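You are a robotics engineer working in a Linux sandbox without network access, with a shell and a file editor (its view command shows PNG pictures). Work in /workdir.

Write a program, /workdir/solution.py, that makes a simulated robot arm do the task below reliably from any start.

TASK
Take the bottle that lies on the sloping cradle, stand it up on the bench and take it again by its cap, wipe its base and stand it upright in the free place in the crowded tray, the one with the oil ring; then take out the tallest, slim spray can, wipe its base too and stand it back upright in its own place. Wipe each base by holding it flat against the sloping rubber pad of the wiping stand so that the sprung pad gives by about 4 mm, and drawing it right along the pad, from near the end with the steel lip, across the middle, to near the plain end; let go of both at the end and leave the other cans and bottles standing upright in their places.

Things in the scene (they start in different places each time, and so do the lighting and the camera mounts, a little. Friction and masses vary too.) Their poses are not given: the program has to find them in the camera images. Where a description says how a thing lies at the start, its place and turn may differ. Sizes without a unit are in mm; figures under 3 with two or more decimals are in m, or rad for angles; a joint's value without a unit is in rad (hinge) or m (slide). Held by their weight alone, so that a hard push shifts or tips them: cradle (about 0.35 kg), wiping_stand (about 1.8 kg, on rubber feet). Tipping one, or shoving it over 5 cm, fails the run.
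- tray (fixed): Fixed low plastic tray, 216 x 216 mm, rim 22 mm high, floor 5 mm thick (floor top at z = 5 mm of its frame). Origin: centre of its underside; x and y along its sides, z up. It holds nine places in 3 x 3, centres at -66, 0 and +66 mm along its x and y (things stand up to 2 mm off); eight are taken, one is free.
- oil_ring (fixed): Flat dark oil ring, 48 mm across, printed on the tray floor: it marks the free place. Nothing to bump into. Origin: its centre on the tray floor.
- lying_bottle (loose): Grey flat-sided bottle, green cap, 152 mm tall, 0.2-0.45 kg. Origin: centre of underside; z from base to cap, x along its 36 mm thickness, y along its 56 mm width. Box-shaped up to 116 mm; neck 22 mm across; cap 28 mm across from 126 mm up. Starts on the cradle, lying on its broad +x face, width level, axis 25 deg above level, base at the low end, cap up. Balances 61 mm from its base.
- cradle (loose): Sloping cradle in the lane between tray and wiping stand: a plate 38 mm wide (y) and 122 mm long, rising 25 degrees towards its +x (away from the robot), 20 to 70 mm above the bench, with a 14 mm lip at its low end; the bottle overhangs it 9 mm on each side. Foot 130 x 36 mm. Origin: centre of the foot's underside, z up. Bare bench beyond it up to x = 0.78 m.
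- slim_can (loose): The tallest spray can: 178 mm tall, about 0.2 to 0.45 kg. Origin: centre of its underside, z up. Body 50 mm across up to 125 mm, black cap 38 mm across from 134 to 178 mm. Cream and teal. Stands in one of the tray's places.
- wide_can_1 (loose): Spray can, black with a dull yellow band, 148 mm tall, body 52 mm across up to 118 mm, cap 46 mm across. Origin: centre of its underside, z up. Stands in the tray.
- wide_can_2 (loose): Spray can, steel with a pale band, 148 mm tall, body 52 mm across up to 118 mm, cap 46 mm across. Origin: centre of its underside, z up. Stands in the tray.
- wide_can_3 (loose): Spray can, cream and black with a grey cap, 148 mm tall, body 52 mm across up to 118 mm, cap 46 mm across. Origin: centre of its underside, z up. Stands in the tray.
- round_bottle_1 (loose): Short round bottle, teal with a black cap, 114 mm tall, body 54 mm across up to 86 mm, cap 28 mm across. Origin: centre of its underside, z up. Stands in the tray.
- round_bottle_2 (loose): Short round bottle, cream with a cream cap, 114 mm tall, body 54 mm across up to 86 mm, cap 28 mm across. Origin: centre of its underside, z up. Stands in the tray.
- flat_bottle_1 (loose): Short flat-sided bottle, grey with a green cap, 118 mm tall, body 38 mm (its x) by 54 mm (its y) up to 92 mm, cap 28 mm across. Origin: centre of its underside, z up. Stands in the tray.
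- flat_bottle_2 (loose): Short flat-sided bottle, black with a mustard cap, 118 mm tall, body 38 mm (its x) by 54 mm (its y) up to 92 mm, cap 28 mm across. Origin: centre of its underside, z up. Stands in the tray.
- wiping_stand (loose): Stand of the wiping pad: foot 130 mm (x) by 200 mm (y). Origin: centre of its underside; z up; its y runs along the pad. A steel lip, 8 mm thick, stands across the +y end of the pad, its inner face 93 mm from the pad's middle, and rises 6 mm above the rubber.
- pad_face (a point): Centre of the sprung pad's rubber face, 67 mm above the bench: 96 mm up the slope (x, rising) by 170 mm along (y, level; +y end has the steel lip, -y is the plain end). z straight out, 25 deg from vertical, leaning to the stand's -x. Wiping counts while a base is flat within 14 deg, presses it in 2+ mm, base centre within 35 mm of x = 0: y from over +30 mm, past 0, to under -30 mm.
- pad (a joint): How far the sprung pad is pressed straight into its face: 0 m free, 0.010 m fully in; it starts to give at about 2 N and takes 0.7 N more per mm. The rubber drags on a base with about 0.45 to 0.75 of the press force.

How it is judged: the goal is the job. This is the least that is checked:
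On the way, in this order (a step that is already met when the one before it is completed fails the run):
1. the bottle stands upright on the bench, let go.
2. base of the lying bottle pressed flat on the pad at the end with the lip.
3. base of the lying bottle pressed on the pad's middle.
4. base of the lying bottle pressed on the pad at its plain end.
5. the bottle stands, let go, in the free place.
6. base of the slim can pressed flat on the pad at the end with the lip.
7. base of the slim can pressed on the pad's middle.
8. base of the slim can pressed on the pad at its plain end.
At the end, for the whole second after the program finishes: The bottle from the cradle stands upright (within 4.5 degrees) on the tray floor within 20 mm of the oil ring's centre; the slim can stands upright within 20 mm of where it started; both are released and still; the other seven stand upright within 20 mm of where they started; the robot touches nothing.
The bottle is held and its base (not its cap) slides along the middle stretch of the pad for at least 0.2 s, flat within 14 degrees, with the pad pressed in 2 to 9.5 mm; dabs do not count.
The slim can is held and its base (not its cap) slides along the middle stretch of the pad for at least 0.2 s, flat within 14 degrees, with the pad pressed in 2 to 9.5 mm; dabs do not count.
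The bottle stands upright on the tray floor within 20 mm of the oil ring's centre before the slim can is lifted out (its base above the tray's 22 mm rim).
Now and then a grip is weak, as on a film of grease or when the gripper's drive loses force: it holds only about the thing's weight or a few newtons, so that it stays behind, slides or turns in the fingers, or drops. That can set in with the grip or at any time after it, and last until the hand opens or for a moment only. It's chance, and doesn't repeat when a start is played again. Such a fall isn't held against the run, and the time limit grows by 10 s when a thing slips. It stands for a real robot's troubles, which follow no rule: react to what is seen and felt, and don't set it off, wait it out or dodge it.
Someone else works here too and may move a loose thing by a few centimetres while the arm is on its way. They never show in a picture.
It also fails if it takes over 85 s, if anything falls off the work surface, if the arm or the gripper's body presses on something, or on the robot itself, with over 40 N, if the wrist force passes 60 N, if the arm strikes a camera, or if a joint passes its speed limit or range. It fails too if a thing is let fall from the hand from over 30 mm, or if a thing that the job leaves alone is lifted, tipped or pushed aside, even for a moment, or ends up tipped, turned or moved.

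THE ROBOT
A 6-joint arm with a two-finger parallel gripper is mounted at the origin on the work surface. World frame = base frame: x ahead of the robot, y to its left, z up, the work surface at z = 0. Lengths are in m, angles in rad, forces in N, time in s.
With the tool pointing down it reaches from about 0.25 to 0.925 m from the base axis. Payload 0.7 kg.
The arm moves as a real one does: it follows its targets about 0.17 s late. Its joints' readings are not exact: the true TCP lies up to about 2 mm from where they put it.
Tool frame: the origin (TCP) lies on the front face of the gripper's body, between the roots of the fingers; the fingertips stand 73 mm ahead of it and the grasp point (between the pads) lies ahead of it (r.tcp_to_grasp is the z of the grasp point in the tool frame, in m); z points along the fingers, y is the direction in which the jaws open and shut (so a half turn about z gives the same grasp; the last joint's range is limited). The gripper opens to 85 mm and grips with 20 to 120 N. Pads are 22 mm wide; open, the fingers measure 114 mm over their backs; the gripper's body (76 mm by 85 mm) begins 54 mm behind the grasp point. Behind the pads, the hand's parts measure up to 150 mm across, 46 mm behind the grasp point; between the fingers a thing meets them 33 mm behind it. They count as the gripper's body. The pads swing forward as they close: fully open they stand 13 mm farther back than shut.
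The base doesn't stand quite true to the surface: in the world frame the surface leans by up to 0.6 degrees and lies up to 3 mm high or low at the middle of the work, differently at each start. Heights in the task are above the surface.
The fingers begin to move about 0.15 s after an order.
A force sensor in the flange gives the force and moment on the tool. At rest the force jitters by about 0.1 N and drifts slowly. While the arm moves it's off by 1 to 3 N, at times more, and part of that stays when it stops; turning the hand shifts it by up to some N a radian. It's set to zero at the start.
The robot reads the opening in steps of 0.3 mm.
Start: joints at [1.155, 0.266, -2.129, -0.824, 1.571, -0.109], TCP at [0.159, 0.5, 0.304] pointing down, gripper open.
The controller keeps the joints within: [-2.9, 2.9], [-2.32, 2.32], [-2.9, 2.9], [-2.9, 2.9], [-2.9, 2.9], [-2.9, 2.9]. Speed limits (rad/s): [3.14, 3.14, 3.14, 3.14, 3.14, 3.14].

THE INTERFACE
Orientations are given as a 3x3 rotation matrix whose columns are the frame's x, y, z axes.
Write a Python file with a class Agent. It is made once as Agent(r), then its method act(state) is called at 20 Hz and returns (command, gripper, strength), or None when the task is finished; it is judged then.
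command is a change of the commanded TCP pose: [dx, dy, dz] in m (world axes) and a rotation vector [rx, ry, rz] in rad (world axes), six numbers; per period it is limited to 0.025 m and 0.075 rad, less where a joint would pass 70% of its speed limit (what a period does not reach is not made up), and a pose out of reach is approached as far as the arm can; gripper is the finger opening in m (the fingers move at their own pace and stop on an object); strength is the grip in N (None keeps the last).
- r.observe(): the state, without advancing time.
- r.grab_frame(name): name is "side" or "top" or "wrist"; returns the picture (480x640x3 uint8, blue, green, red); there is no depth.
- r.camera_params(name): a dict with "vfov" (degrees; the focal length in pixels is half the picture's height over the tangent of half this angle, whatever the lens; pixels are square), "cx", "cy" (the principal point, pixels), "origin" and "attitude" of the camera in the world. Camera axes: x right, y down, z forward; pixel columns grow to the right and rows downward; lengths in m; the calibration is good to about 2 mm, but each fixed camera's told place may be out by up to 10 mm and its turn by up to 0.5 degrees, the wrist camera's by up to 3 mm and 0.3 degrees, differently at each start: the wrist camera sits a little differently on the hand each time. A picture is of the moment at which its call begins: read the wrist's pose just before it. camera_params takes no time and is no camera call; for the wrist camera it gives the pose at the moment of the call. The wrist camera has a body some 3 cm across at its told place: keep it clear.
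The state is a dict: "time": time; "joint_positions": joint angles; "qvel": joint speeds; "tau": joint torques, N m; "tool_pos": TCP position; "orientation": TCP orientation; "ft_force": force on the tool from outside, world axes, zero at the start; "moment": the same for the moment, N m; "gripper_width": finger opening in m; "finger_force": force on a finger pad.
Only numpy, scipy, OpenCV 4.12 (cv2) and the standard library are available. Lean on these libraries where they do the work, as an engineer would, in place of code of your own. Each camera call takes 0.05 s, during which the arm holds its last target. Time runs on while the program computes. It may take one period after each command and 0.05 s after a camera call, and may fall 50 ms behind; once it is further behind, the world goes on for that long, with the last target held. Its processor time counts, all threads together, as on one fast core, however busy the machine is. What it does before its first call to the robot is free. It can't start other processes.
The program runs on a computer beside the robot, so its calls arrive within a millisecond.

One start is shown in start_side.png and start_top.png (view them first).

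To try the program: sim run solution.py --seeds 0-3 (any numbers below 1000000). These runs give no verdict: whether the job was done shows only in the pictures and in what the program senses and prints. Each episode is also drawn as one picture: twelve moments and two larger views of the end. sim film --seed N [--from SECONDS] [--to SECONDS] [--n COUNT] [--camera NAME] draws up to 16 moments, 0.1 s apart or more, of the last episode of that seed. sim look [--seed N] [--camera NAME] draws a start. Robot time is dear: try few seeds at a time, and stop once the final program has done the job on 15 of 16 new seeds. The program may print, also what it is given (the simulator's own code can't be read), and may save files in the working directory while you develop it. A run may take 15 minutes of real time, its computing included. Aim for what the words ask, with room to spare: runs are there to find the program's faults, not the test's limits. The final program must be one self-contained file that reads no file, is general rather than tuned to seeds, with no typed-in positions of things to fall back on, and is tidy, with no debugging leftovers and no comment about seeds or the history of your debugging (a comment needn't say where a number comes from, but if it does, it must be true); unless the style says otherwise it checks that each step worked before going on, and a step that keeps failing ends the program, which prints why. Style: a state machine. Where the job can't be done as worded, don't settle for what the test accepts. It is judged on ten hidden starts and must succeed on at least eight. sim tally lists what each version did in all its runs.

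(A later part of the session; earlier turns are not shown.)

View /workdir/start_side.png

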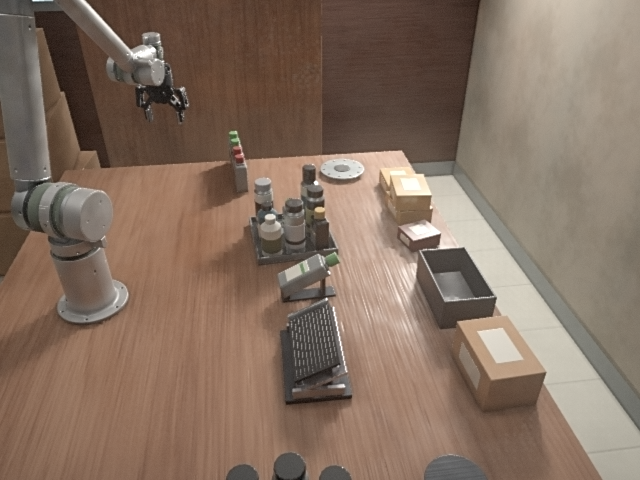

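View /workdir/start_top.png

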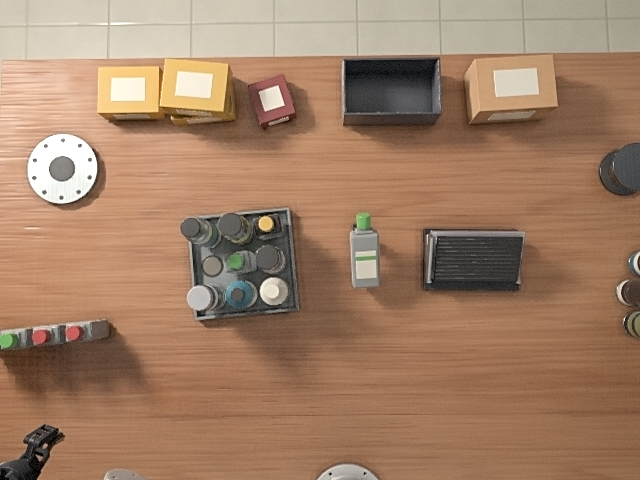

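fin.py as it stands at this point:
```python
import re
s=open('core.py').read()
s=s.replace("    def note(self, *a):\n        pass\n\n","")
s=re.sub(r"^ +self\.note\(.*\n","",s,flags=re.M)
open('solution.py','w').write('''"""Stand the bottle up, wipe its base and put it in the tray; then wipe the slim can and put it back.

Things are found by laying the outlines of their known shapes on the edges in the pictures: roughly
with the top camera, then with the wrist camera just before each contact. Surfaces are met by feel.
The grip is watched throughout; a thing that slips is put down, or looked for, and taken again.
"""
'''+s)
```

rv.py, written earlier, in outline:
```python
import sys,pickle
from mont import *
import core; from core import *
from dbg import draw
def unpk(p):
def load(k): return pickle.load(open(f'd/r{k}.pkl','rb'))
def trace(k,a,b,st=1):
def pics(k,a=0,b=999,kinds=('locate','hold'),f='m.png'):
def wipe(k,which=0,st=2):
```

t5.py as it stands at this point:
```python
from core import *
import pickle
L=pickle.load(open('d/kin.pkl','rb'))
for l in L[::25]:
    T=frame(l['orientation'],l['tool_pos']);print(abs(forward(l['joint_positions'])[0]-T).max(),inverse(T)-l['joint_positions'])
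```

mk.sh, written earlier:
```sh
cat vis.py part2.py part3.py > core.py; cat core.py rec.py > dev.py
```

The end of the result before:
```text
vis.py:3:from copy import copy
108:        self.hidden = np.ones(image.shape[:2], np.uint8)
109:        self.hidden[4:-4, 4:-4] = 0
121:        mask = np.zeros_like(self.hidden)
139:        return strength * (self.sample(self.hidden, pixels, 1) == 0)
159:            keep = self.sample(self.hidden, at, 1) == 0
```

```bash
cd /workdir && sed -i '/^from copy import copy$/d' vis.py && sh mk.sh && python3 fin.py && python3 -m pyflakes solution.py 2>&1 | head; diff solution_v11.bak solution.py; sim run dev.py --seeds 105,110,115 2>&1 | grep -v '^ *$' | cut -c1-330
```

```text
9d8
< from copy import copy
471c470
< JOINT_RANGE = np.array([2.8, 2.2, 2.75, 2.5, 2.75, 2.82])
---
> JOINT_RANGE = np.array([2.8, 2.2, 2.85, 2.5, 2.75, 2.82])
504c503
<     if abs(cosine) > 0.95 or out < 0.05 or q5 < 0.4:
---
>     if not -1 < cosine < 0.95 or out < 0.05 or q5 < 0.4:
681,683c680,683
<     def locate_stand(self, view):
<         """Find the wiping stand again near where it was; returns by how much that has changed."""
<         guess = self.stand
---
>     def locate_stand(self):
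>         """Find the wiping stand again, looking past the held thing; returns by how much it has moved."""
>         view, guess = self.look(), self.stand
>         view.hidden |= view.silhouette([apply(self.tool @ self.hold.pose, points_of(self.thing))], 6)
691a692,697
>     def check_stand(self):
>         """The wiping stand must still be where it was last seen."""
>         moved = self.locate_stand()
>         if moved > 7 * MM:
>             raise Setback(f"the wiping stand has moved by {moved / MM:.0f} mm")
> 
693c699
<         """Measure how the thing sits in the hand. Returns a picture of what lies beyond it."""
---
>         """Measure how the thing sits in the hand."""
695,696c701
<         local = copy(view)
<         local.pose = inv(self.tool) @ view.pose
---
>         view.pose = inv(self.tool) @ view.pose
699c704
<         pose, support = fit_in_hand(local, self.thing, self.hold.seat, not among_others)
---
>         pose, support = fit_in_hand(view, self.thing, self.hold.seat, not among_others)
703,704d707
<         view.hidden = view.hidden | view.silhouette([apply(self.pose, points_of(self.thing))], 6)
<         return view
708c711
<         view = self.measure_hold()
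---
>         self.measure_hold()
717d719
<         return view
1095c1097,1098
<             if self.locate_stand(self.check_hold()) < 8 * MM:
---
>             self.check_hold()
>             if self.locate_stand() < 8 * MM:
1101a1105
>         self.check_stand()
1114a1119
>         self.check_stand()
seed 105: ran (68.73 s, 2.03 s of it while the program computed)
  peaks (forces smoothed over 0.04 s; joint_speed as a share of its limit): {'wrist_N': 21.48, 'joint_speed': 0.46}; upsets: ['wiping_stand was moved 29 mm at 22.0 s']
  printed:
    0.0 survey | l:fin 0.57 3mm 0d
    0.1 map_tray | l:tra 0.80 16mm 0d | plan [ 0.  16.   0.3]
    2.8 take_by_body | l:bot 0.77 8mm 4d | l:bot 0.75 1mm 0d | h:bot 0.53 2mm 1d
    7.2 stand_on_bench | h:bot 0.52 1mm 1d | touch [-0.3]
    13.8 take_by_cap | l:bot 0.71 1mm 1d | h:bot 0.58 2mm 1d
    22.2 s, wipe (bottle): the wiping stand has moved by 29 mm
    18.2 wipe | h:bot 0.62 9mm 4d | l:sta 0.77 3mm 2d | l:sta 0.75 29mm 0d
    22.2 back_off
    24.3 s, wipe (bottle): it has slid 1 mm and turned 5 degrees in the fingers
    23.0 wipe | h:bot 0.63 12mm 5d
    24.3 rescue | h:bot 0.63 12mm 5d
    24.9 stand_on_bench | h:bot 0.52 22mm 9d | touch [1.8]
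    29.1 take_by_cap | l:bot 0.54 11mm 0d | l:bot 0.54 1mm 1d | h:bot 0.53 3mm 1d
    32.4 wipe | h:bot 0.65 3mm 1d | l:sta 0.78 0mm 0d | l:sta 0.74 0mm 0d | touch [-1.8] | press [3.7] | h:bot 0.62 4mm 1d | press [5.] | l:sta 0.65 1mm 0d | h:bot 0.58 3mm 1d
    40.0 put_in_tray | h:bot 0.63 3mm 1d | touch [0.9]
    46.8 check_placed | l:bot 0.55 1mm 1d
    47.1 next_thing | plan [52.5 14.2  0.3]
    47.2 take_by_cap | l:sli 0.72 1mm 0d | h:sli 0.67 1mm 0d | h:sli 0.72 1mm 0d
    52.7 wipe | h:sli 0.70 1mm 0d | l:sta 0.80 1mm 0d | l:sta 0.74 1mm 0d | touch [-2.4] | press [4.] | h:sli 0.72 1mm 0d | press [4.7] | l:sta 0.66 1mm 0d | h:sli 0.72 1mm 0d
    60.8 put_in_tray | h:sli 0.72 1mm 0d | touch [0.5]
    67.0 check_placed | l:sli 0.72 0mm 0d
    67.4 s: both are wiped and stand in their places.
    67.3 next_thing
    key 54086
seed 110: ran (53.86 s, 1.91 s of it while the program computed)
  peaks (forces smoothed over 0.04 s; joint_speed as a share of its limit): {'wrist_N': 8.85, 'joint_speed': 0.49}
  printed:
    0.0 survey | l:fin 0.55 3mm 0d
    0.1 map_tray | l:tra 0.76 19mm 0d | plan [52.5 14.2  0.2]
    3.5 take_by_body | l:bot 0.73 4mm 3d | h:bot 0.47 0mm 1d
    7.8 stand_on_bench | h:bot 0.57 2mm 1d | touch [-1.]
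    14.2 take_by_cap | l:bot 0.62 1mm 0d | h:bot 0.59 0mm 0d
    18.9 wipe | h:bot 0.67 1mm 0d | l:sta 0.72 3mm 2d | l:sta 0.67 1mm 0d | touch [-1.5] | press [4.2] | h:bot 0.65 1mm 0d | press [4.5] | l:sta 0.61 1mm 0d | h:bot 0.66 1mm 0d
    26.4 put_in_tray | h:bot 0.60 1mm 0d | touch [1.4]
    32.4 check_placed | l:bot 0.65 0mm 0d
    32.7 next_thing | plan [ 0.  16.   0.2]
    32.8 take_by_cap | l:sli 0.74 0mm 0d | h:sli 0.64 1mm 0d | h:sli 0.70 1mm 0d
    37.9 wipe | h:sli 0.68 2mm 1d | l:sta 0.72 1mm 0d | l:sta 0.67 0mm 0d | touch [-1.3] | press [4.2] | h:sli 0.73 3mm 1d | press [3.7] | l:sta 0.62 0mm 0d | h:sli 0.70 2mm 1d
    46.1 put_in_tray | h:sli 0.68 1mm 0d | touch [1.1]
    52.2 check_placed | l:sli 0.66 1mm 0d
    52.6 s: both are wiped and stand in their places.
    52.5 next_thing
    key 46148
seed 115: ran (67.43 s, 2.48 s of it while the program computed)
  peaks (forces smoothed over 0.04 s; joint_speed as a share of its limit): {'wrist_N': 24.67, 'joint_speed': 0.52}
  printed:
    0.0 survey | l:fin 0.57 1mm 0d
    0.1 map_tray | l:tra 0.77 9mm 2d | plan [ 0.  16.  95.6]
    3.8 take_by_body | l:bot 0.76 9mm 3d | l:bot 0.73 0mm 0d | h:bot 0.49 2mm 0d
    8.7 stand_on_bench | h:bot 0.48 1mm 1d | touch [0.2]
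    14.7 take_by_body | l:bot 0.77 2mm 0d | h:bot 0.51 1mm 1d
    17.8 stand_on_bench | h:bot 0.53 2mm 1d | touch [1.1]
    24.0 take_by_cap | l:bot 0.70 3mm 1d | h:bot 0.63 2mm 1d
    28.7 wipe | h:bot 0.67 2mm 1d | l:sta 0.77 2mm 2d | l:sta 0.73 0mm 0d | touch [-1.5] | press [3.7] | h:bot 0.63 3mm 1d | press [4.1] | l:sta 0.69 0mm 0d | h:bot 0.62 2mm 1d
    38.3 put_in_tray | h:bot 0.57 2mm 1d | touch [0.5]
    45.0 check_placed | l:bot 0.62 1mm 1d
    45.3 next_thing | plan [-45.   14.4   5.6]
    45.4 take_by_cap | l:sli 0.76 2mm 0d | h:sli 0.71 1mm 0d | h:sli 0.72 1mm 0d
    50.8 wipe | h:sli 0.71 1mm 0d | l:sta 0.80 1mm 0d | l:sta 0.75 1mm 0d | touch [-1.7] | press [3.7] | h:sli 0.72 1mm 0d | press [4.] | l:sta 0.64 1mm 0d | h:sli 0.78 3mm 1d
    59.3 put_in_tray | h:sli 0.71 1mm 0d | touch [0.3]
    65.7 check_placed | l:sli 0.75 3mm 0d
    66.1 s: both are wiped and stand in their places.
    66.0 next_thing
    key 45365
seed 105 drawn, picture: /workdir/pics/film_57_105.png
seed 110 drawn, picture: /workdir/pics/film_57_110.png
seed 115 drawn, picture: /workdir/pics/film_57_115.png
3 run
```

```bash
cd /workdir && cat > t4.py <<'E'
from rv import *
for k in 45365,54086,46148:
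    L,N=load(k); p=None
    F=np.array([np.linalg.norm(l['ft_force']) for l in L]); i=F.argmax(); print(k,'peak',F[i],L[i]['time'],L[i]['step'],'q3',min(l['joint_positions'][2] for l in L))
    for l in L:
        if l['step']!=p: print(' ',round(l['time'],1),l['step'],l['tool_pos']*1000,l['joint_positions'],l['orientation'][:,2]);p=l['step']
trace(54086,17,25,3)
show([(54086,17,28),(45365,5,18)])
E
python3 t4.py
```

View /workdir/m.png

```text
45365 peak 28.089744029122123 13.7667 stand_on_bench q3 -2.771220777189735
  0.0 survey [158.46 500.28 303.39] [ 1.15  0.27 -2.13 -0.82  1.57 -0.11] [-0. -0. -1.]
  0.1 map_tray [158.47 500.28 303.39] [ 1.15  0.27 -2.13 -0.82  1.57 -0.11] [-0. -0. -1.]
  3.8 take_by_body [ 386.45 -413.12  414.75] [-0.97  0.17 -1.94 -0.68  1.77 -0.96] [ 0.24 -0.   -0.97]
  8.7 stand_on_bench [ 482.97 -103.37  145.19] [-0.33  0.62 -2.36 -1.41  1.57 -0.03] [-0.  0. -1.]
  14.7 take_by_body [ 251.63 -344.77  113.28] [-1.04  0.56 -2.33 -0.89  1.47 -0.23] [-0.3   0.3  -0.91]
  17.8 stand_on_bench [ 228.92 -317.81   89.19] [-1.05  0.62 -2.44 -1.06  1.46 -0.24] [-0.3   0.3  -0.91]
  24.0 take_by_cap [ 171.11 -399.88  108.66] [-1.61  1.07 -2.6  -2.04  2.71 -1.64] [ 0.91 -0.01 -0.42]
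  28.7 wipe [ 266.5  -398.76  204.68] [-1.1   0.44 -2.36 -1.22  1.57 -2.57] [-0.  0. -1.]
  38.3 put_in_tray [388.96  73.93 252.1 ] [ 0.06  0.56 -2.77 -2.21  1.52  0.09] [ 0.44 -0.02 -0.9 ]
  45.0 check_placed [ 523.01 -416.22  246.07] [-0.76  0.6  -1.78 -0.81  1.58 -0.75] [ 0.01  0.   -1.  ]
  45.3 next_thing [ 523.31 -416.52  263.63] [-0.76  0.57 -1.76 -0.77  1.58 -0.75] [ 0.01  0.   -1.  ]
  45.4 take_by_cap [ 523.43 -416.64  264.04] [-0.76  0.57 -1.76 -0.77  1.58 -0.75] [ 0.01  0.   -1.  ]
  50.8 wipe [ 450.52 -354.82  390.49] [-0.77  0.23 -1.86 -0.52  1.57  0.02] [ 0. -0. -1.]
  59.3 put_in_tray [383.87  73.12 266.58] [ 0.06  0.46 -2.77 -2.08  1.53  0.09] [ 0.42 -0.02 -0.91]
  65.7 check_placed [ 450.89 -353.07  260.63] [-0.76  0.43 -2.05 -0.9   1.57  0.02] [-0. -0. -1.]
  66.0 next_thing [ 451.33 -353.49  278.15] [-0.76  0.39 -2.03 -0.86  1.57  0.02] [ 0. -0. -1.]
  66.1 None [ 451.53 -353.69  278.66] [-0.76  0.39 -2.03 -0.85  1.57  0.02] [ 0. -0. -1.]
54086 peak 24.36000114536219 12.9583 stand_on_bench q3 -2.608281690270519
  0.0 survey [158.45 500.27 303.38] [ 1.15  0.27 -2.13 -0.82  1.57 -0.11] [-0. -0. -1.]
  0.1 map_tray [158.46 500.28 303.39] [ 1.15  0.27 -2.13 -0.82  1.57 -0.11] [-0. -0. -1.]
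  2.8 take_by_body [531.99  76.21 414.05] [ 0.04  0.12 -2.06 -0.86  1.56  0.04] [ 0.24 -0.   -0.97]
  7.2 stand_on_bench [ 560.12 -131.27  144.62] [-0.33  0.68 -2.12 -1.23  1.57 -0.33] [-0.  0. -1.]
  13.8 take_by_cap [388.64 -46.98 109.69] [-0.56  0.6  -2.37 -0.52  2.46 -2.57] [-0.    0.92 -0.4 ]
  18.2 wipe [391.3   49.68 209.55] [-0.02  0.34 -2.6  -1.36  1.57 -1.56] [-0.  0. -1.]
  22.2 back_off [ 467.68 -312.38  251.97] [-0.78  0.55 -2.27 -1.62  1.92 -0.74] [ 0.48  0.01 -0.88]
  23.0 wipe [ 453.89 -313.31  276.98] [-0.8   0.47 -2.29 -1.54  1.93 -0.77] [ 0.48  0.02 -0.88]
  24.3 rescue [ 471.48 -294.65  291.5 ] [-0.75  0.45 -2.27 -1.51  1.91 -0.72] [ 0.48  0.02 -0.88]
  24.9 stand_on_bench [ 469.79 -292.82  297.54] [-0.75  0.42 -2.27 -1.48  1.91 -0.72] [ 0.47  0.02 -0.88]
  29.1 take_by_cap [ 410.47 -298.01  247.83] [-0.76  0.37 -2.28 -1.14  1.63 -0.74] [ 0.08  0.   -1.  ]
  32.4 wipe [ 425.62 -299.27  210.24] [-0.72  0.47 -2.25 -1.14  1.57 -0.72] [-0.  0. -1.]
  40.0 put_in_tray [ 492.05 -398.6   259.35] [-0.85  0.59 -2.04 -1.37  1.92 -0.82] [ 0.44  0.01 -0.9 ]
  46.8 check_placed [645.08 193.15 251.24] [ 0.21  0.6  -1.76 -0.8   1.57  0.21] [ 0.01  0.   -1.  ]
  47.1 next_thing [645.27 193.18 268.72] [ 0.21  0.57 -1.74 -0.76  1.57  0.21] [ 0.01  0.   -1.  ]
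  47.2 take_by_cap [645.43 193.22 269.16] [ 0.21  0.57 -1.74 -0.75  1.57  0.21] [ 0.01  0.   -1.  ]
  52.7 wipe [582.45 126.33 396.15] [ 0.12  0.27 -1.79 -0.48  1.57 -0.8 ] [ 0.  0. -1.]
  60.8 put_in_tray [ 486.63 -399.07  272.97] [-0.85  0.55 -2.04 -1.31  1.91 -0.83] [ 0.43  0.01 -0.9 ]
  67.0 check_placed [582.38 127.35 266.07] [ 0.12  0.45 -1.97 -0.85  1.57 -0.8 ] [-0. -0. -1.]
  67.3 next_thing [582.69 127.4  283.4 ] [ 0.12  0.42 -1.95 -0.8   1.57 -0.8 ] [-0. -0. -1.]
  67.4 None [582.87 127.41 283.85] [ 0.12  0.42 -1.95 -0.8   1.57 -0.8 ] [-0.  0. -1.]
46148 peak 14.313487149083736 18.2 take_by_cap q3 -2.534993461750009
  0.0 survey [158.47 500.27 303.38] [ 1.15  0.27 -2.13 -0.82  1.57 -0.11] [-0. -0. -1.]
  0.1 map_tray [158.46 500.28 303.39] [ 1.15  0.27 -2.13 -0.82  1.57 -0.11] [-0. -0. -1.]
  3.5 take_by_body [ 416.07 -287.97  413.93] [-0.77  0.05 -2.11 -0.77  1.74 -0.75] [ 0.24 -0.   -0.97]
  7.8 stand_on_bench [498.76  10.49 141.41] [-0.09  0.64 -2.34 -1.41  1.57 -0.22] [-0.  0. -1.]
  14.2 take_by_cap [292.02 319.62 109.5 ] [ 0.99  0.79 -2.43 -1.24  0.49  2.02] [ 0.64 -0.64 -0.43]
  18.9 wipe [358.22 249.81 206.89] [ 0.48  0.39 -2.48 -1.3   1.57  0.35] [-0. -0. -1.]
  26.4 put_in_tray [439.33 171.74 258.59] [ 0.27  0.5  -2.53 -1.9   1.5   0.16] [ 0.43  0.04 -0.9 ]
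  32.4 check_placed [ 494.5  -160.35  249.44] [-0.42  0.37 -2.21 -1.    1.57 -1.34] [-0.01  0.   -1.  ]
  32.7 next_thing [ 494.88 -160.51  266.58] [-0.42  0.33 -2.19 -0.95  1.57 -1.34] [-0.  0. -1.]
  32.8 take_by_cap [ 495.08 -160.6   266.97] [-0.42  0.33 -2.19 -0.94  1.57 -1.34] [-0.  0. -1.]
  37.9 wipe [ 557.05 -223.77  392.85] [-0.48  0.28 -1.78 -0.49  1.57 -0.48] [ 0.  0. -1.]
  46.1 put_in_tray [433.73 170.85 272.59] [ 0.27  0.43 -2.53 -1.81  1.5   0.16] [ 0.41  0.04 -0.91]
  52.2 check_placed [ 557.44 -223.66  263.55] [-0.48  0.46 -1.96 -0.84  1.57 -0.48] [-0.01  0.   -1.  ]
  52.5 next_thing [ 557.99 -223.94  281.08] [-0.48  0.43 -1.94 -0.79  1.57 -0.48] [-0.01  0.   -1.  ]
  52.6 None [ 558.18 -224.05  281.6 ] [-0.48  0.43 -1.94 -0.79  1.57 -0.48] [-0.01  0.   -1.  ]
17.11 take_by_cap [391.89  50.38 198.73] [ 0.16 -0.97 -0.73] F [-1.3 -0.1  0. ] M [ 0.01 -0.04  0.05] w 45.9 ff 0.0
17.26 take_by_cap [392.15  50.36 198.91] [-0.1  -0.96 -0.92] F [-1.07 -0.17  0.35] M [ 0.02 -0.03  0.04] w 45.9 ff 0.0
17.41 take_by_cap [392.15  50.37 198.99] [-0.11 -0.97 -1.  ] F [-1.2   0.02  0.25] M [ 0.   -0.03  0.03] w 40.2 ff 0.0
17.56 take_by_cap [392.37  50.36 199.2 ] [-0.33 -0.95 -1.2 ] F [-2.3  -0.07  5.85] M [0.02 0.25 0.04] w 25.8 ff 88.0
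17.71 take_by_cap [392.34  50.37 199.13] [-0.3  -0.96  4.86] F [-1.55  0.11  1.43] M [0.02 0.18 0.05] w 25.8 ff 88.0
17.86 take_by_cap [390.55  50.15 199.18] [ 1.5  -0.74 10.81] F [ 0.29  0.68 -0.57] M [-0.   -0.37  0.04] w 25.8 ff 87.8
18.01 take_by_cap [389.48  49.91 205.3 ] [ 2.57 -0.5   4.69] F [-1.43 -0.14 -3.04] M [-0.03 -0.05  0.03] w 25.8 ff 87.6
18.16 take_by_cap [391.13  49.72 209.28] [ 0.91 -0.31  0.72] F [-2.05 -0.35 -3.38] M [-0.   -0.04  0.07] w 26.1 ff 78.0
18.36 wipe [391.67  49.61 210.  ] [ 0.37 -0.2  12.49] F [-1.62 -0.23 -3.63] M [ 0.   -0.05  0.05] w 26.1 ff 76.7
18.51 wipe [391.36  49.57 215.8 ] [ 0.68 -0.16 44.2 ] F [-0.66  0.56 -5.1 ] M [-0.05 -0.01  0.04] w 26.1 ff 76.7
18.66 wipe [391.71  49.54 241.52] [ 0.33 -0.13 55.97] F [-1.14 -0.06 -4.63] M [-0.02 -0.02  0.04] w 26.1 ff 76.7
18.81 wipe [392.94  49.53 281.42] [-0.9  -0.12 28.57] F [-1.33  0.46 -1.76] M [-0.04 -0.04  0.05] w 26.1 ff 76.7
18.96 wipe [392.58  49.53 305.38] [ 4.24 -6.2   4.92] F [-1.17 -0.14 -2.32] M [-0.02  0.01  0.05] w 26.1 ff 76.7
19.11 wipe [394.38  46.14 310.47] [ 16.13 -21.93   0.67] F [-1.48  0.72 -3.69] M [ 0.05 -0.01  0.07] w 26.1 ff 76.7
19.26 wipe [404.01  32.61 312.49] [ 24.92 -39.48  -0.33] F [-2.58  1.11 -3.81] M [0.02 0.05 0.06] w 26.1 ff 76.7
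19.41 wipe [420.62   6.76 313.39] [ 24.16 -48.04  -0.49] F [ 0.22 -0.41 -3.94] M [-0.03  0.08  0.  ] w 26.1 ff 76.7
19.56 wipe [437.37 -25.83 314.1 ] [ 19.99 -52.34  -0.76] F [ 0.09 -1.44 -3.11] M [-0.04  0.11 -0.02] w 26.1 ff 76.7
19.71 wipe [451.37 -61.59 314.64] [ 14.96 -55.61  -1.17] F [ 0.17 -0.38 -2.24] M [-0.08  0.18 -0.03] w 26.1 ff 76.6
19.86 wipe [462.   -99.67 314.94] [  9.41 -58.28  -1.66] F [-0.29 -0.62 -3.36] M [-0.06  0.25 -0.06] w 26.1 ff 74.5
20.01 wipe [ 468.81 -139.67  314.85] [  3.55 -60.32  -2.08] F [ 0.32 -0.96 -2.45] M [-0.04  0.32 -0.04] w 25.8 ff 88.7
20.16 wipe [ 471.63 -181.17  314.51] [ -2.63 -61.68  -2.58] F [ 0.95 -2.62 -2.15] M [-0.01  0.38 -0.07] w 25.8 ff 88.8
20.31 wipe [ 470.22 -223.69  313.83] [ -8.2  -58.75  -2.97] F [ 1.75 -4.04 -2.16] M [ 0.03  0.45 -0.09] w 25.8 ff 88.9
20.46 wipe [ 464.66 -265.08  312.69] [ -8.16 -39.37  -2.55] F [ 0.32 -3.82 -2.16] M [ 0.01  0.55 -0.15] w 25.8 ff 88.9
20.61 wipe [ 458.04 -294.64  311.38] [ -2.73 -13.99  -2.57] F [ 0.69 -5.89 -2.57] M [-0.02  0.62 -0.17] w 25.8 ff 88.9
20.76 wipe [ 455.32 -306.4   310.49] [ -0.    -2.24 -17.1 ] F [-0.14 -4.5  -2.34] M [ 0.08  0.64 -0.11] w 25.8 ff 88.9
20.91 wipe [ 457.23 -309.58  303.85] [ -1.91   0.94 -15.2 ] F [ 0.26 -4.12 -1.1 ] M [ 0.06  0.49 -0.11] w 25.8 ff 89.0
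21.06 wipe [ 456.29 -308.7   291.06] [-0.98  0.06 -2.42] F [ 0.09 -3.97 -2.79] M [ 0.14  0.68 -0.12] w 25.8 ff 89.0
21.21 wipe [ 455.98 -308.57  289.61] [-0.42 -0.15 -1.71] F [ 0.03 -4.37 -2.01] M [ 0.13  0.6  -0.1 ] w 25.8 ff 89.0
21.57 wipe [ 455.69 -308.52  289.32] [  3.61  -1.4  -12.66] F [-0.21 -4.2  -1.29] M [ 0.14  0.62 -0.1 ] w 25.8 ff 89.0
21.73 wipe [ 458.16 -309.33  283.29] [  7.36  -2.58 -25.36] F [ 0.03 -3.87 -1.53] M [ 0.12  0.62 -0.08] w 25.8 ff 89.0
21.88 wipe [ 463.31 -311.09  266.62] [  4.44  -1.54 -15.43] F [-0.19 -3.67 -1.72] M [ 0.11  0.62 -0.12] w 25.8 ff 89.0
22.02 wipe [ 466.67 -312.14  253.64] [ 1.08 -0.49 -2.45] F [ 0.24 -4.64 -2.61] M [ 0.11  0.67 -0.12] w 25.8 ff 89.0
22.18 wipe [ 467.59 -312.36  251.77] [ 0.16 -0.27 -0.58] F [-0.11 -4.07 -1.27] M [ 0.08  0.66 -0.1 ] w 25.8 ff 89.0
22.57 back_off [ 467.76 -312.4   251.96] [-1.54 -0.28  2.04] F [-0.13 -3.72 -1.68] M [ 0.09  0.66 -0.09] w 25.8 ff 89.0
22.73 back_off [ 467.48 -312.64  251.91] [-9.25 -0.29 16.86] F [ 0.12 -3.99 -1.6 ] M [ 0.06  0.59 -0.12] w 25.8 ff 89.0
22.88 back_off [ 461.81 -312.66  259.48] [-11.58  -0.53  24.06] F [-0.31 -3.51 -2.89] M [ 0.11  0.71 -0.08] w 25.8 ff 89.0
23.02 wipe [ 453.89 -313.31  276.98] [-5.18  0.07 10.77] F [-0.47 -3.95 -1.75] M [ 0.1   0.67 -0.11] w 25.8 ff 89.0
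23.18 wipe [ 449.65 -313.28  286.04] [-0.95  0.05 19.76] F [ 0.21 -4.5  -2.51] M [ 0.09  0.68 -0.13] w 25.8 ff 89.0
23.32 wipe [ 447.08 -311.21  294.62] [ 2.56 -1.27 16.74] F [-0.75 -4.98 -2.54] M [ 0.17  0.74 -0.1 ] w 25.8 ff 89.0
23.48 wipe [ 447.77 -311.86  308.06] [15.08 10.35  3.31] F [-0.53 -5.36 -1.25] M [ 0.14  0.63 -0.11] w 25.8 ff 89.0
23.62 wipe [ 454.62 -307.98  312.11] [16.43 13.69 -0.75] F [-1.45 -4.79 -1.39] M [ 0.04  0.67 -0.17] w 25.8 ff 89.0
23.77 wipe [ 466.57 -297.49  313.3 ] [  4.48   3.2  -12.32] F [-0.25 -3.93 -1.41] M [ 0.17  0.55 -0.1 ] w 25.8 ff 89.0
23.93 wipe [ 471.35 -295.26  308.86] [ -0.31   0.97 -18.26] F [-0.66 -4.08 -0.99] M [ 0.14  0.62 -0.1 ] w 25.8 ff 89.0
24.07 wipe [ 472.04 -295.4   295.8 ] [-0.99  1.11 -5.19] F [-0.39 -4.27 -2.47] M [ 0.11  0.74 -0.1 ] w 25.8 ff 89.0
24.23 wipe [ 471.52 -294.77  291.45] [-0.47  0.48 -0.84] F [-0.06 -4.5  -1.93] M [ 0.1   0.68 -0.11] w 25.8 ff 89.0
24.43 rescue [ 471.33 -294.35  291.4 ] [-0.28  0.06 -0.8 ] F [-0.34 -4.56 -1.88] M [ 0.12  0.68 -0.1 ] w 25.8 ff 89.0
24.62 rescue [ 471.24 -294.18  291.28] [-0.19 -0.11  6.6 ] F [ 0.17 -4.63 -1.55] M [ 0.12  0.68 -0.12] w 25.8 ff 89.0
24.77 rescue [ 470.54 -293.52  291.25] [ 0.5  -0.77 18.54] F [-0.55 -4.33 -3.31] M [ 0.09  0.71 -0.09] w 25.8 ff 89.0
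24.93 stand_on_bench [ 470.18 -293.17  302.56] [ 0.86 -1.12 12.61] F [-0.23 -4.54 -1.87] M [ 0.13  0.64 -0.12] w 25.8 ff 89.0
```

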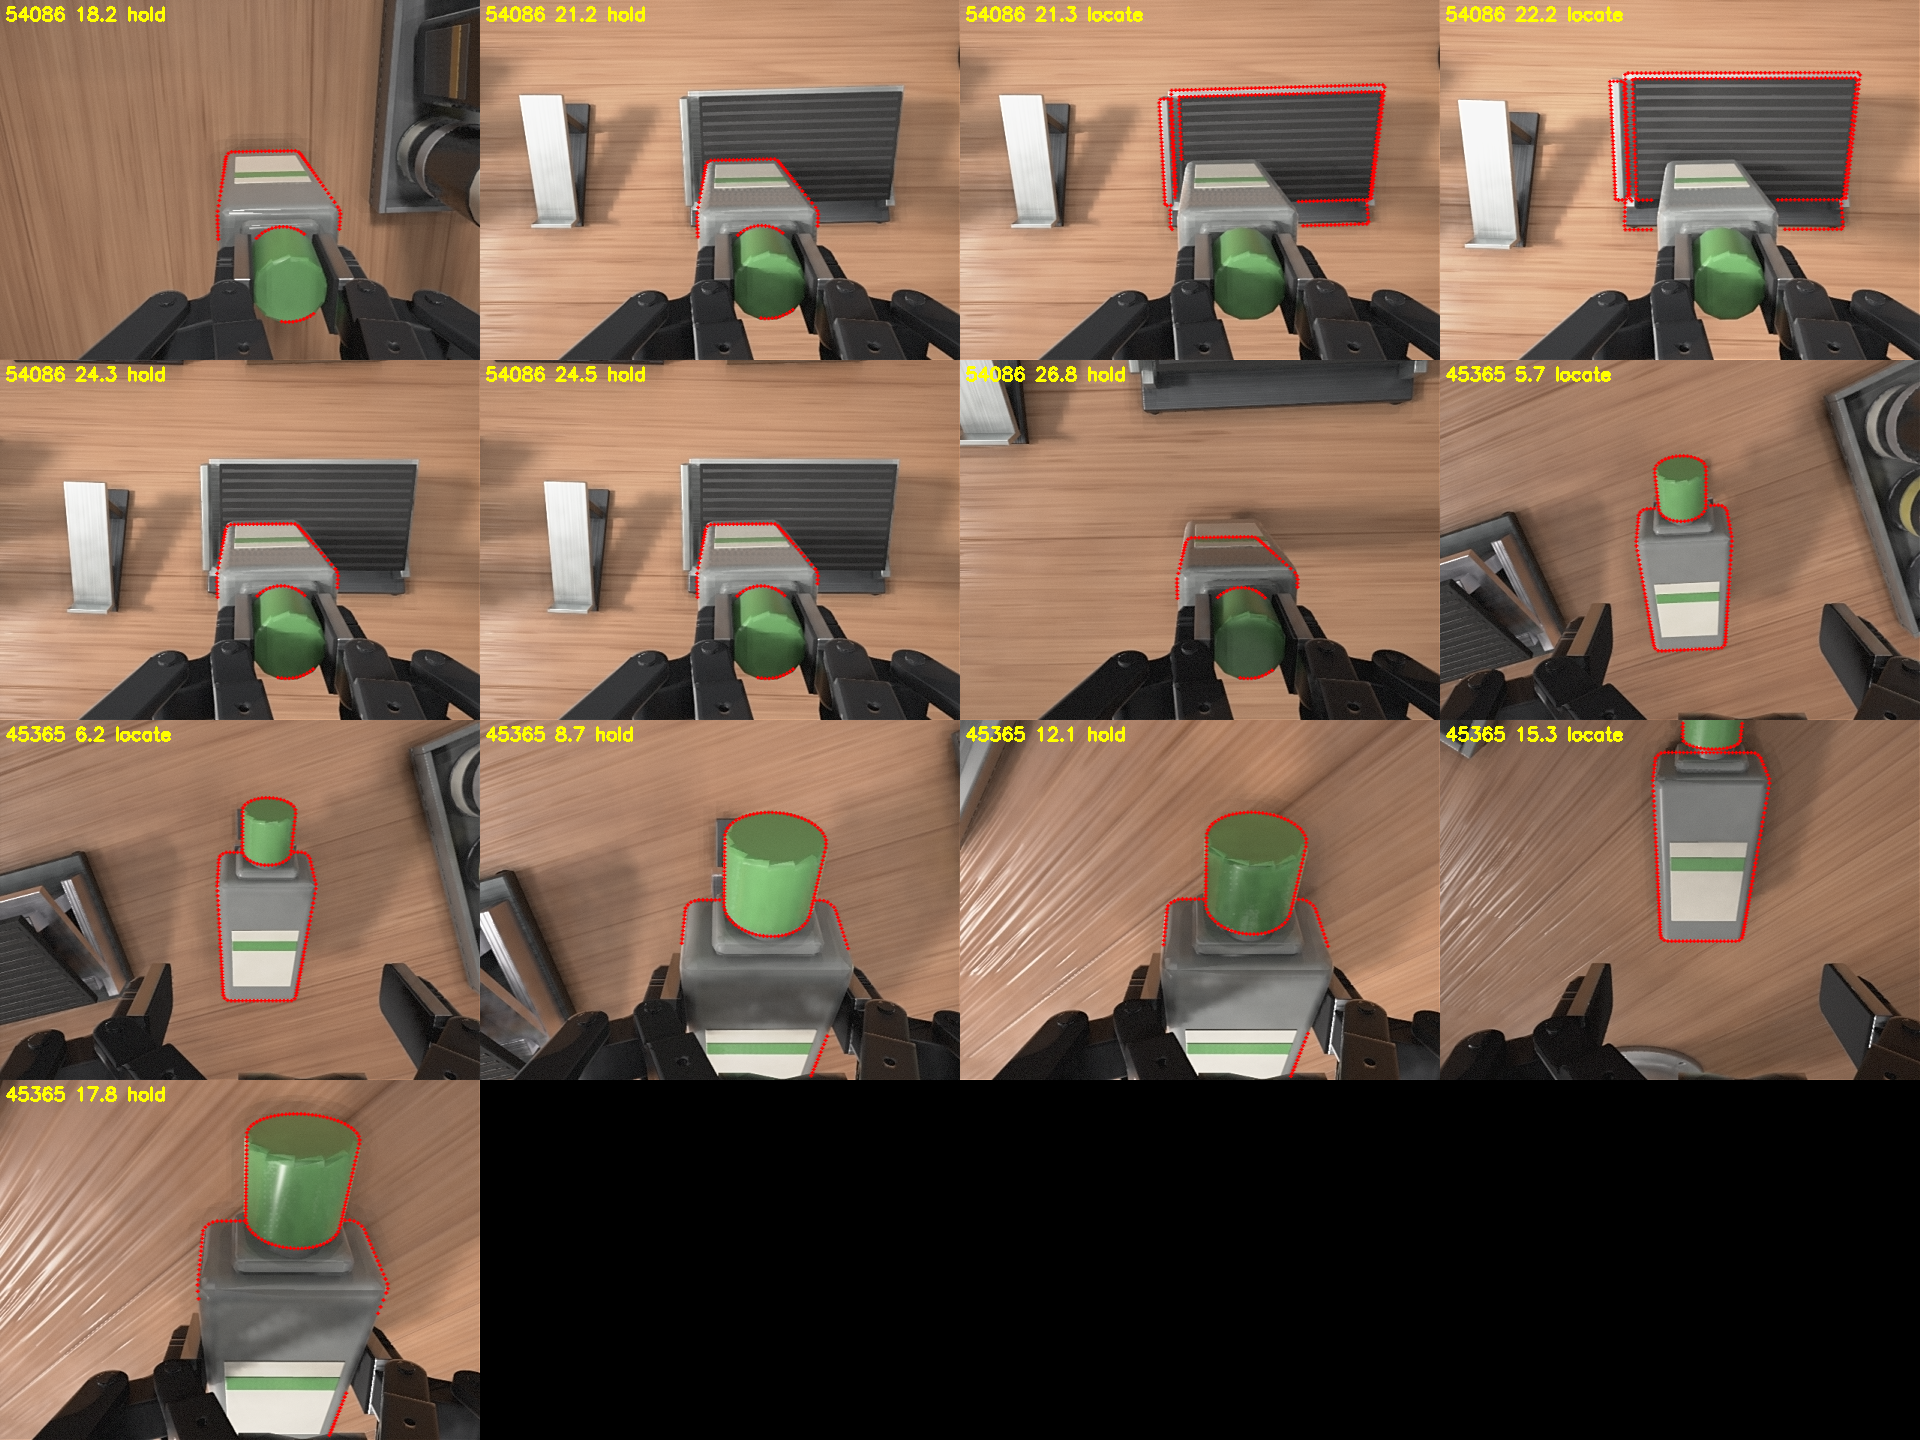

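```bash
cd /workdir && cat > t5.py <<'E'
from rv import *
import glob,time
def mk(k):
    L,N=load(k); A=Agent(None)
    tr=[n for n in N if n[0]=='tray'][0]; A.contents=tr[4]; A.tray=tr[5]
    S=[n for n in N if n[0]=='locate' and n[2]=='stand']
    if not S: return
    A.stand=S[0][7]
    h=[n for n in N if n[0]=='hold'][0]; b=[n for n in N if n[0]=='locate' and n[2]=='bottle' and n[1]<h[1]][-1]
    A.cradle=b[5]@inv(BOTTLE_ON_CRADLE); A.pose=b[5]
    l=min(L,key=lambda l:abs(l['time']-h[1])); A.state=l; A.target=l['target']; A.hold=Hold(h[7],h[5],.055,A.target,True)
    return A
if __name__=='__main__':
  for f in sorted(glob.glob('d/r*.pkl')):
    k=f[3:-4]; A=mk(k)
    if A is None: continue
    out=[]
    for lim in 2.75,2.85:
        core.JOINT_RANGE[2]=lim
        for g in A.hold.seat,A.hold.pose:
            t=A.plan_standing(inv(g),A.target)
            out.append('None' if t is None else f"{(t@g)[:2,3]} q3 {inverse(t)[2]:.2f} e {A.effort(t):.1f}")
    print(k,' | '.join(out))
E
python3 t5.py
```

```text
12944 [0.36 0.3 ] q3 -2.43 e 2.9 | [0.36 0.3 ] q3 -2.43 e 2.8 | [0.36 0.3 ] q3 -2.43 e 2.9 | [0.36 0.3 ] q3 -2.43 e 2.8
17798 [0.33 0.35] q3 -2.38 e 2.9 | [0.33 0.35] q3 -2.38 e 2.9 | [0.33 0.35] q3 -2.38 e 2.9 | [0.33 0.35] q3 -2.38 e 2.9
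18229 [ 0.39 -0.3 ] q3 -2.48 e 2.8 | [ 0.39 -0.3 ] q3 -2.48 e 2.8 | [ 0.39 -0.3 ] q3 -2.48 e 2.8 | [ 0.39 -0.3 ] q3 -2.48 e 2.8
19601 [ 0.42 -0.05] q3 -2.48 e 2.9 | [ 0.42 -0.05] q3 -2.47 e 2.9 | [ 0.42 -0.05] q3 -2.48 e 2.9 | [ 0.42 -0.05] q3 -2.47 e 2.9
21993 [0.42 0.2 ] q3 -2.44 e 3.1 | [0.42 0.2 ] q3 -2.43 e 3.1 | [0.42 0.2 ] q3 -2.44 e 3.1 | [0.42 0.2 ] q3 -2.43 e 3.1
24707 [ 0.36 -0.25] q3 -2.40 e 2.9 | [ 0.36 -0.25] q3 -2.39 e 2.9 | [ 0.36 -0.25] q3 -2.40 e 2.9 | [ 0.36 -0.25] q3 -2.39 e 2.9
24941 [0.45 0.15] q3 -2.44 e 2.6 | [0.45 0.15] q3 -2.43 e 2.6 | [0.45 0.15] q3 -2.44 e 2.6 | [0.45 0.15] q3 -2.43 e 2.6
26782 [ 0.42 -0.15] q3 -2.39 e 3.0 | [ 0.42 -0.15] q3 -2.38 e 3.1 | [ 0.42 -0.15] q3 -2.39 e 3.0 | [ 0.42 -0.15] q3 -2.38 e 3.1
27239 [ 0.33 -0.25] q3 -2.58 e 3.3 | [ 0.33 -0.25] q3 -2.57 e 3.3 | [ 0.33 -0.25] q3 -2.58 e 3.3 | [ 0.33 -0.25] q3 -2.57 e 3.3
40917 [ 0.33 -0.25] q3 -2.42 e 3.4 | [ 0.33 -0.25] q3 -2.41 e 3.4 | [ 0.33 -0.25] q3 -2.42 e 3.4 | [ 0.33 -0.25] q3 -2.41 e 3.4
45365 None | None | None | None
46148 [ 0.3 -0.2] q3 -2.40 e 3.5 | [0.36 0.25] q3 -2.48 e 3.4 | [ 0.3 -0.2] q3 -2.40 e 3.5 | [0.36 0.25] q3 -2.48 e 3.4
46516 [ 0.3 -0.3] q3 -2.51 e 2.7 | [ 0.3 -0.3] q3 -2.48 e 2.8 | [ 0.3 -0.3] q3 -2.51 e 2.7 | [ 0.3 -0.3] q3 -2.48 e 2.8
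50864 [0.39 0.2 ] q3 -2.51 e 3.1 | [0.39 0.2 ] q3 -2.50 e 3.1 | [0.39 0.2 ] q3 -2.51 e 3.1 | [0.39 0.2 ] q3 -2.50 e 3.1
51159 [ 0.3 -0.3] q3 -2.51 e 2.7 | [ 0.3 -0.3] q3 -2.50 e 2.7 | [ 0.3 -0.3] q3 -2.51 e 2.7 | [ 0.3 -0.3] q3 -2.50 e 2.7
52515 [ 0.36 -0.15] q3 -2.47 e 3.2 | [ 0.36 -0.15] q3 -2.44 e 3.3 | [ 0.36 -0.15] q3 -2.47 e 3.2 | [ 0.36 -0.15] q3 -2.44 e 3.3
54086 [ 0.39 -0.3 ] q3 -2.47 e 2.7 | [0.39 0.05] q3 -2.46 e 2.9 | [ 0.39 -0.3 ] q3 -2.47 e 2.7 | [0.39 0.05] q3 -2.46 e 2.9
55618 [ 0.39 -0.35] q3 -2.39 e 2.6 | [ 0.39 -0.35] q3 -2.39 e 2.7 | [ 0.39 -0.35] q3 -2.39 e 2.6 | [ 0.39 -0.35] q3 -2.39 e 2.7
5831 [ 0.42 -0.25] q3 -2.50 e 2.8 | [ 0.42 -0.25] q3 -2.49 e 2.9 | [ 0.42 -0.25] q3 -2.50 e 2.8 | [ 0.42 -0.25] q3 -2.49 e 2.9
6771 [0.33 0.3 ] q3 -2.49 e 3.3 | [0.33 0.3 ] q3 -2.49 e 3.3 | [0.33 0.3 ] q3 -2.49 e 3.3 | [0.33 0.3 ] q3 -2.49 e 3.3
70155 [ 0.3 -0.3] q3 -2.51 e 2.7 | [ 0.3 -0.3] q3 -2.50 e 2.7 | [ 0.3 -0.3] q3 -2.51 e 2.7 | [ 0.3 -0.3] q3 -2.50 e 2.7
7483 [ 0.36 -0.3 ] q3 -2.48 e 3.1 | [ 0.36 -0.25] q3 -2.51 e 3.1 | [ 0.36 -0.3 ] q3 -2.48 e 3.1 | [ 0.36 -0.25] q3 -2.51 e 3.1
76323 [ 0.36 -0.15] q3 -2.47 e 3.1 | [ 0.36 -0.15] q3 -2.46 e 3.2 | [ 0.36 -0.15] q3 -2.47 e 3.1 | [ 0.36 -0.15] q3 -2.46 e 3.2
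77268 [0.33 0.3 ] q3 -2.50 e 3.2 | [0.33 0.3 ] q3 -2.49 e 3.2 | [0.33 0.3 ] q3 -2.50 e 3.2 | [0.33 0.3 ] q3 -2.49 e 3.2
78460 [ 0.36 -0.35] q3 -2.46 e 2.6 | [ 0.36 -0.35] q3 -2.46 e 2.7 | [ 0.36 -0.35] q3 -2.46 e 2.6 | [ 0.36 -0.35] q3 -2.46 e 2.7
78646 [ 0.48 -0.15] q3 -2.45 e 2.6 | [ 0.48 -0.15] q3 -2.45 e 2.6 | [ 0.48 -0.15] q3 -2.45 e 2.6 | [ 0.48 -0.15] q3 -2.45 e 2.6
80613 [0.33 0.3 ] q3 -2.50 e 3.2 | [0.33 0.3 ] q3 -2.49 e 3.2 | [0.33 0.3 ] q3 -2.50 e 3.2 | [0.33 0.3 ] q3 -2.49 e 3.2
83056 [0.39 0.3 ] q3 -2.36 e 2.7 | [0.39 0.3 ] q3 -2.35 e 2.7 | [0.39 0.3 ] q3 -2.36 e 2.7 | [0.39 0.3 ] q3 -2.35 e 2.7
83392 [ 0.36 -0.35] q3 -2.46 e 2.6 | [ 0.36 -0.35] q3 -2.46 e 2.7 | [ 0.36 -0.35] q3 -2.46 e 2.6 | [ 0.36 -0.35] q3 -2.46 e 2.7
```

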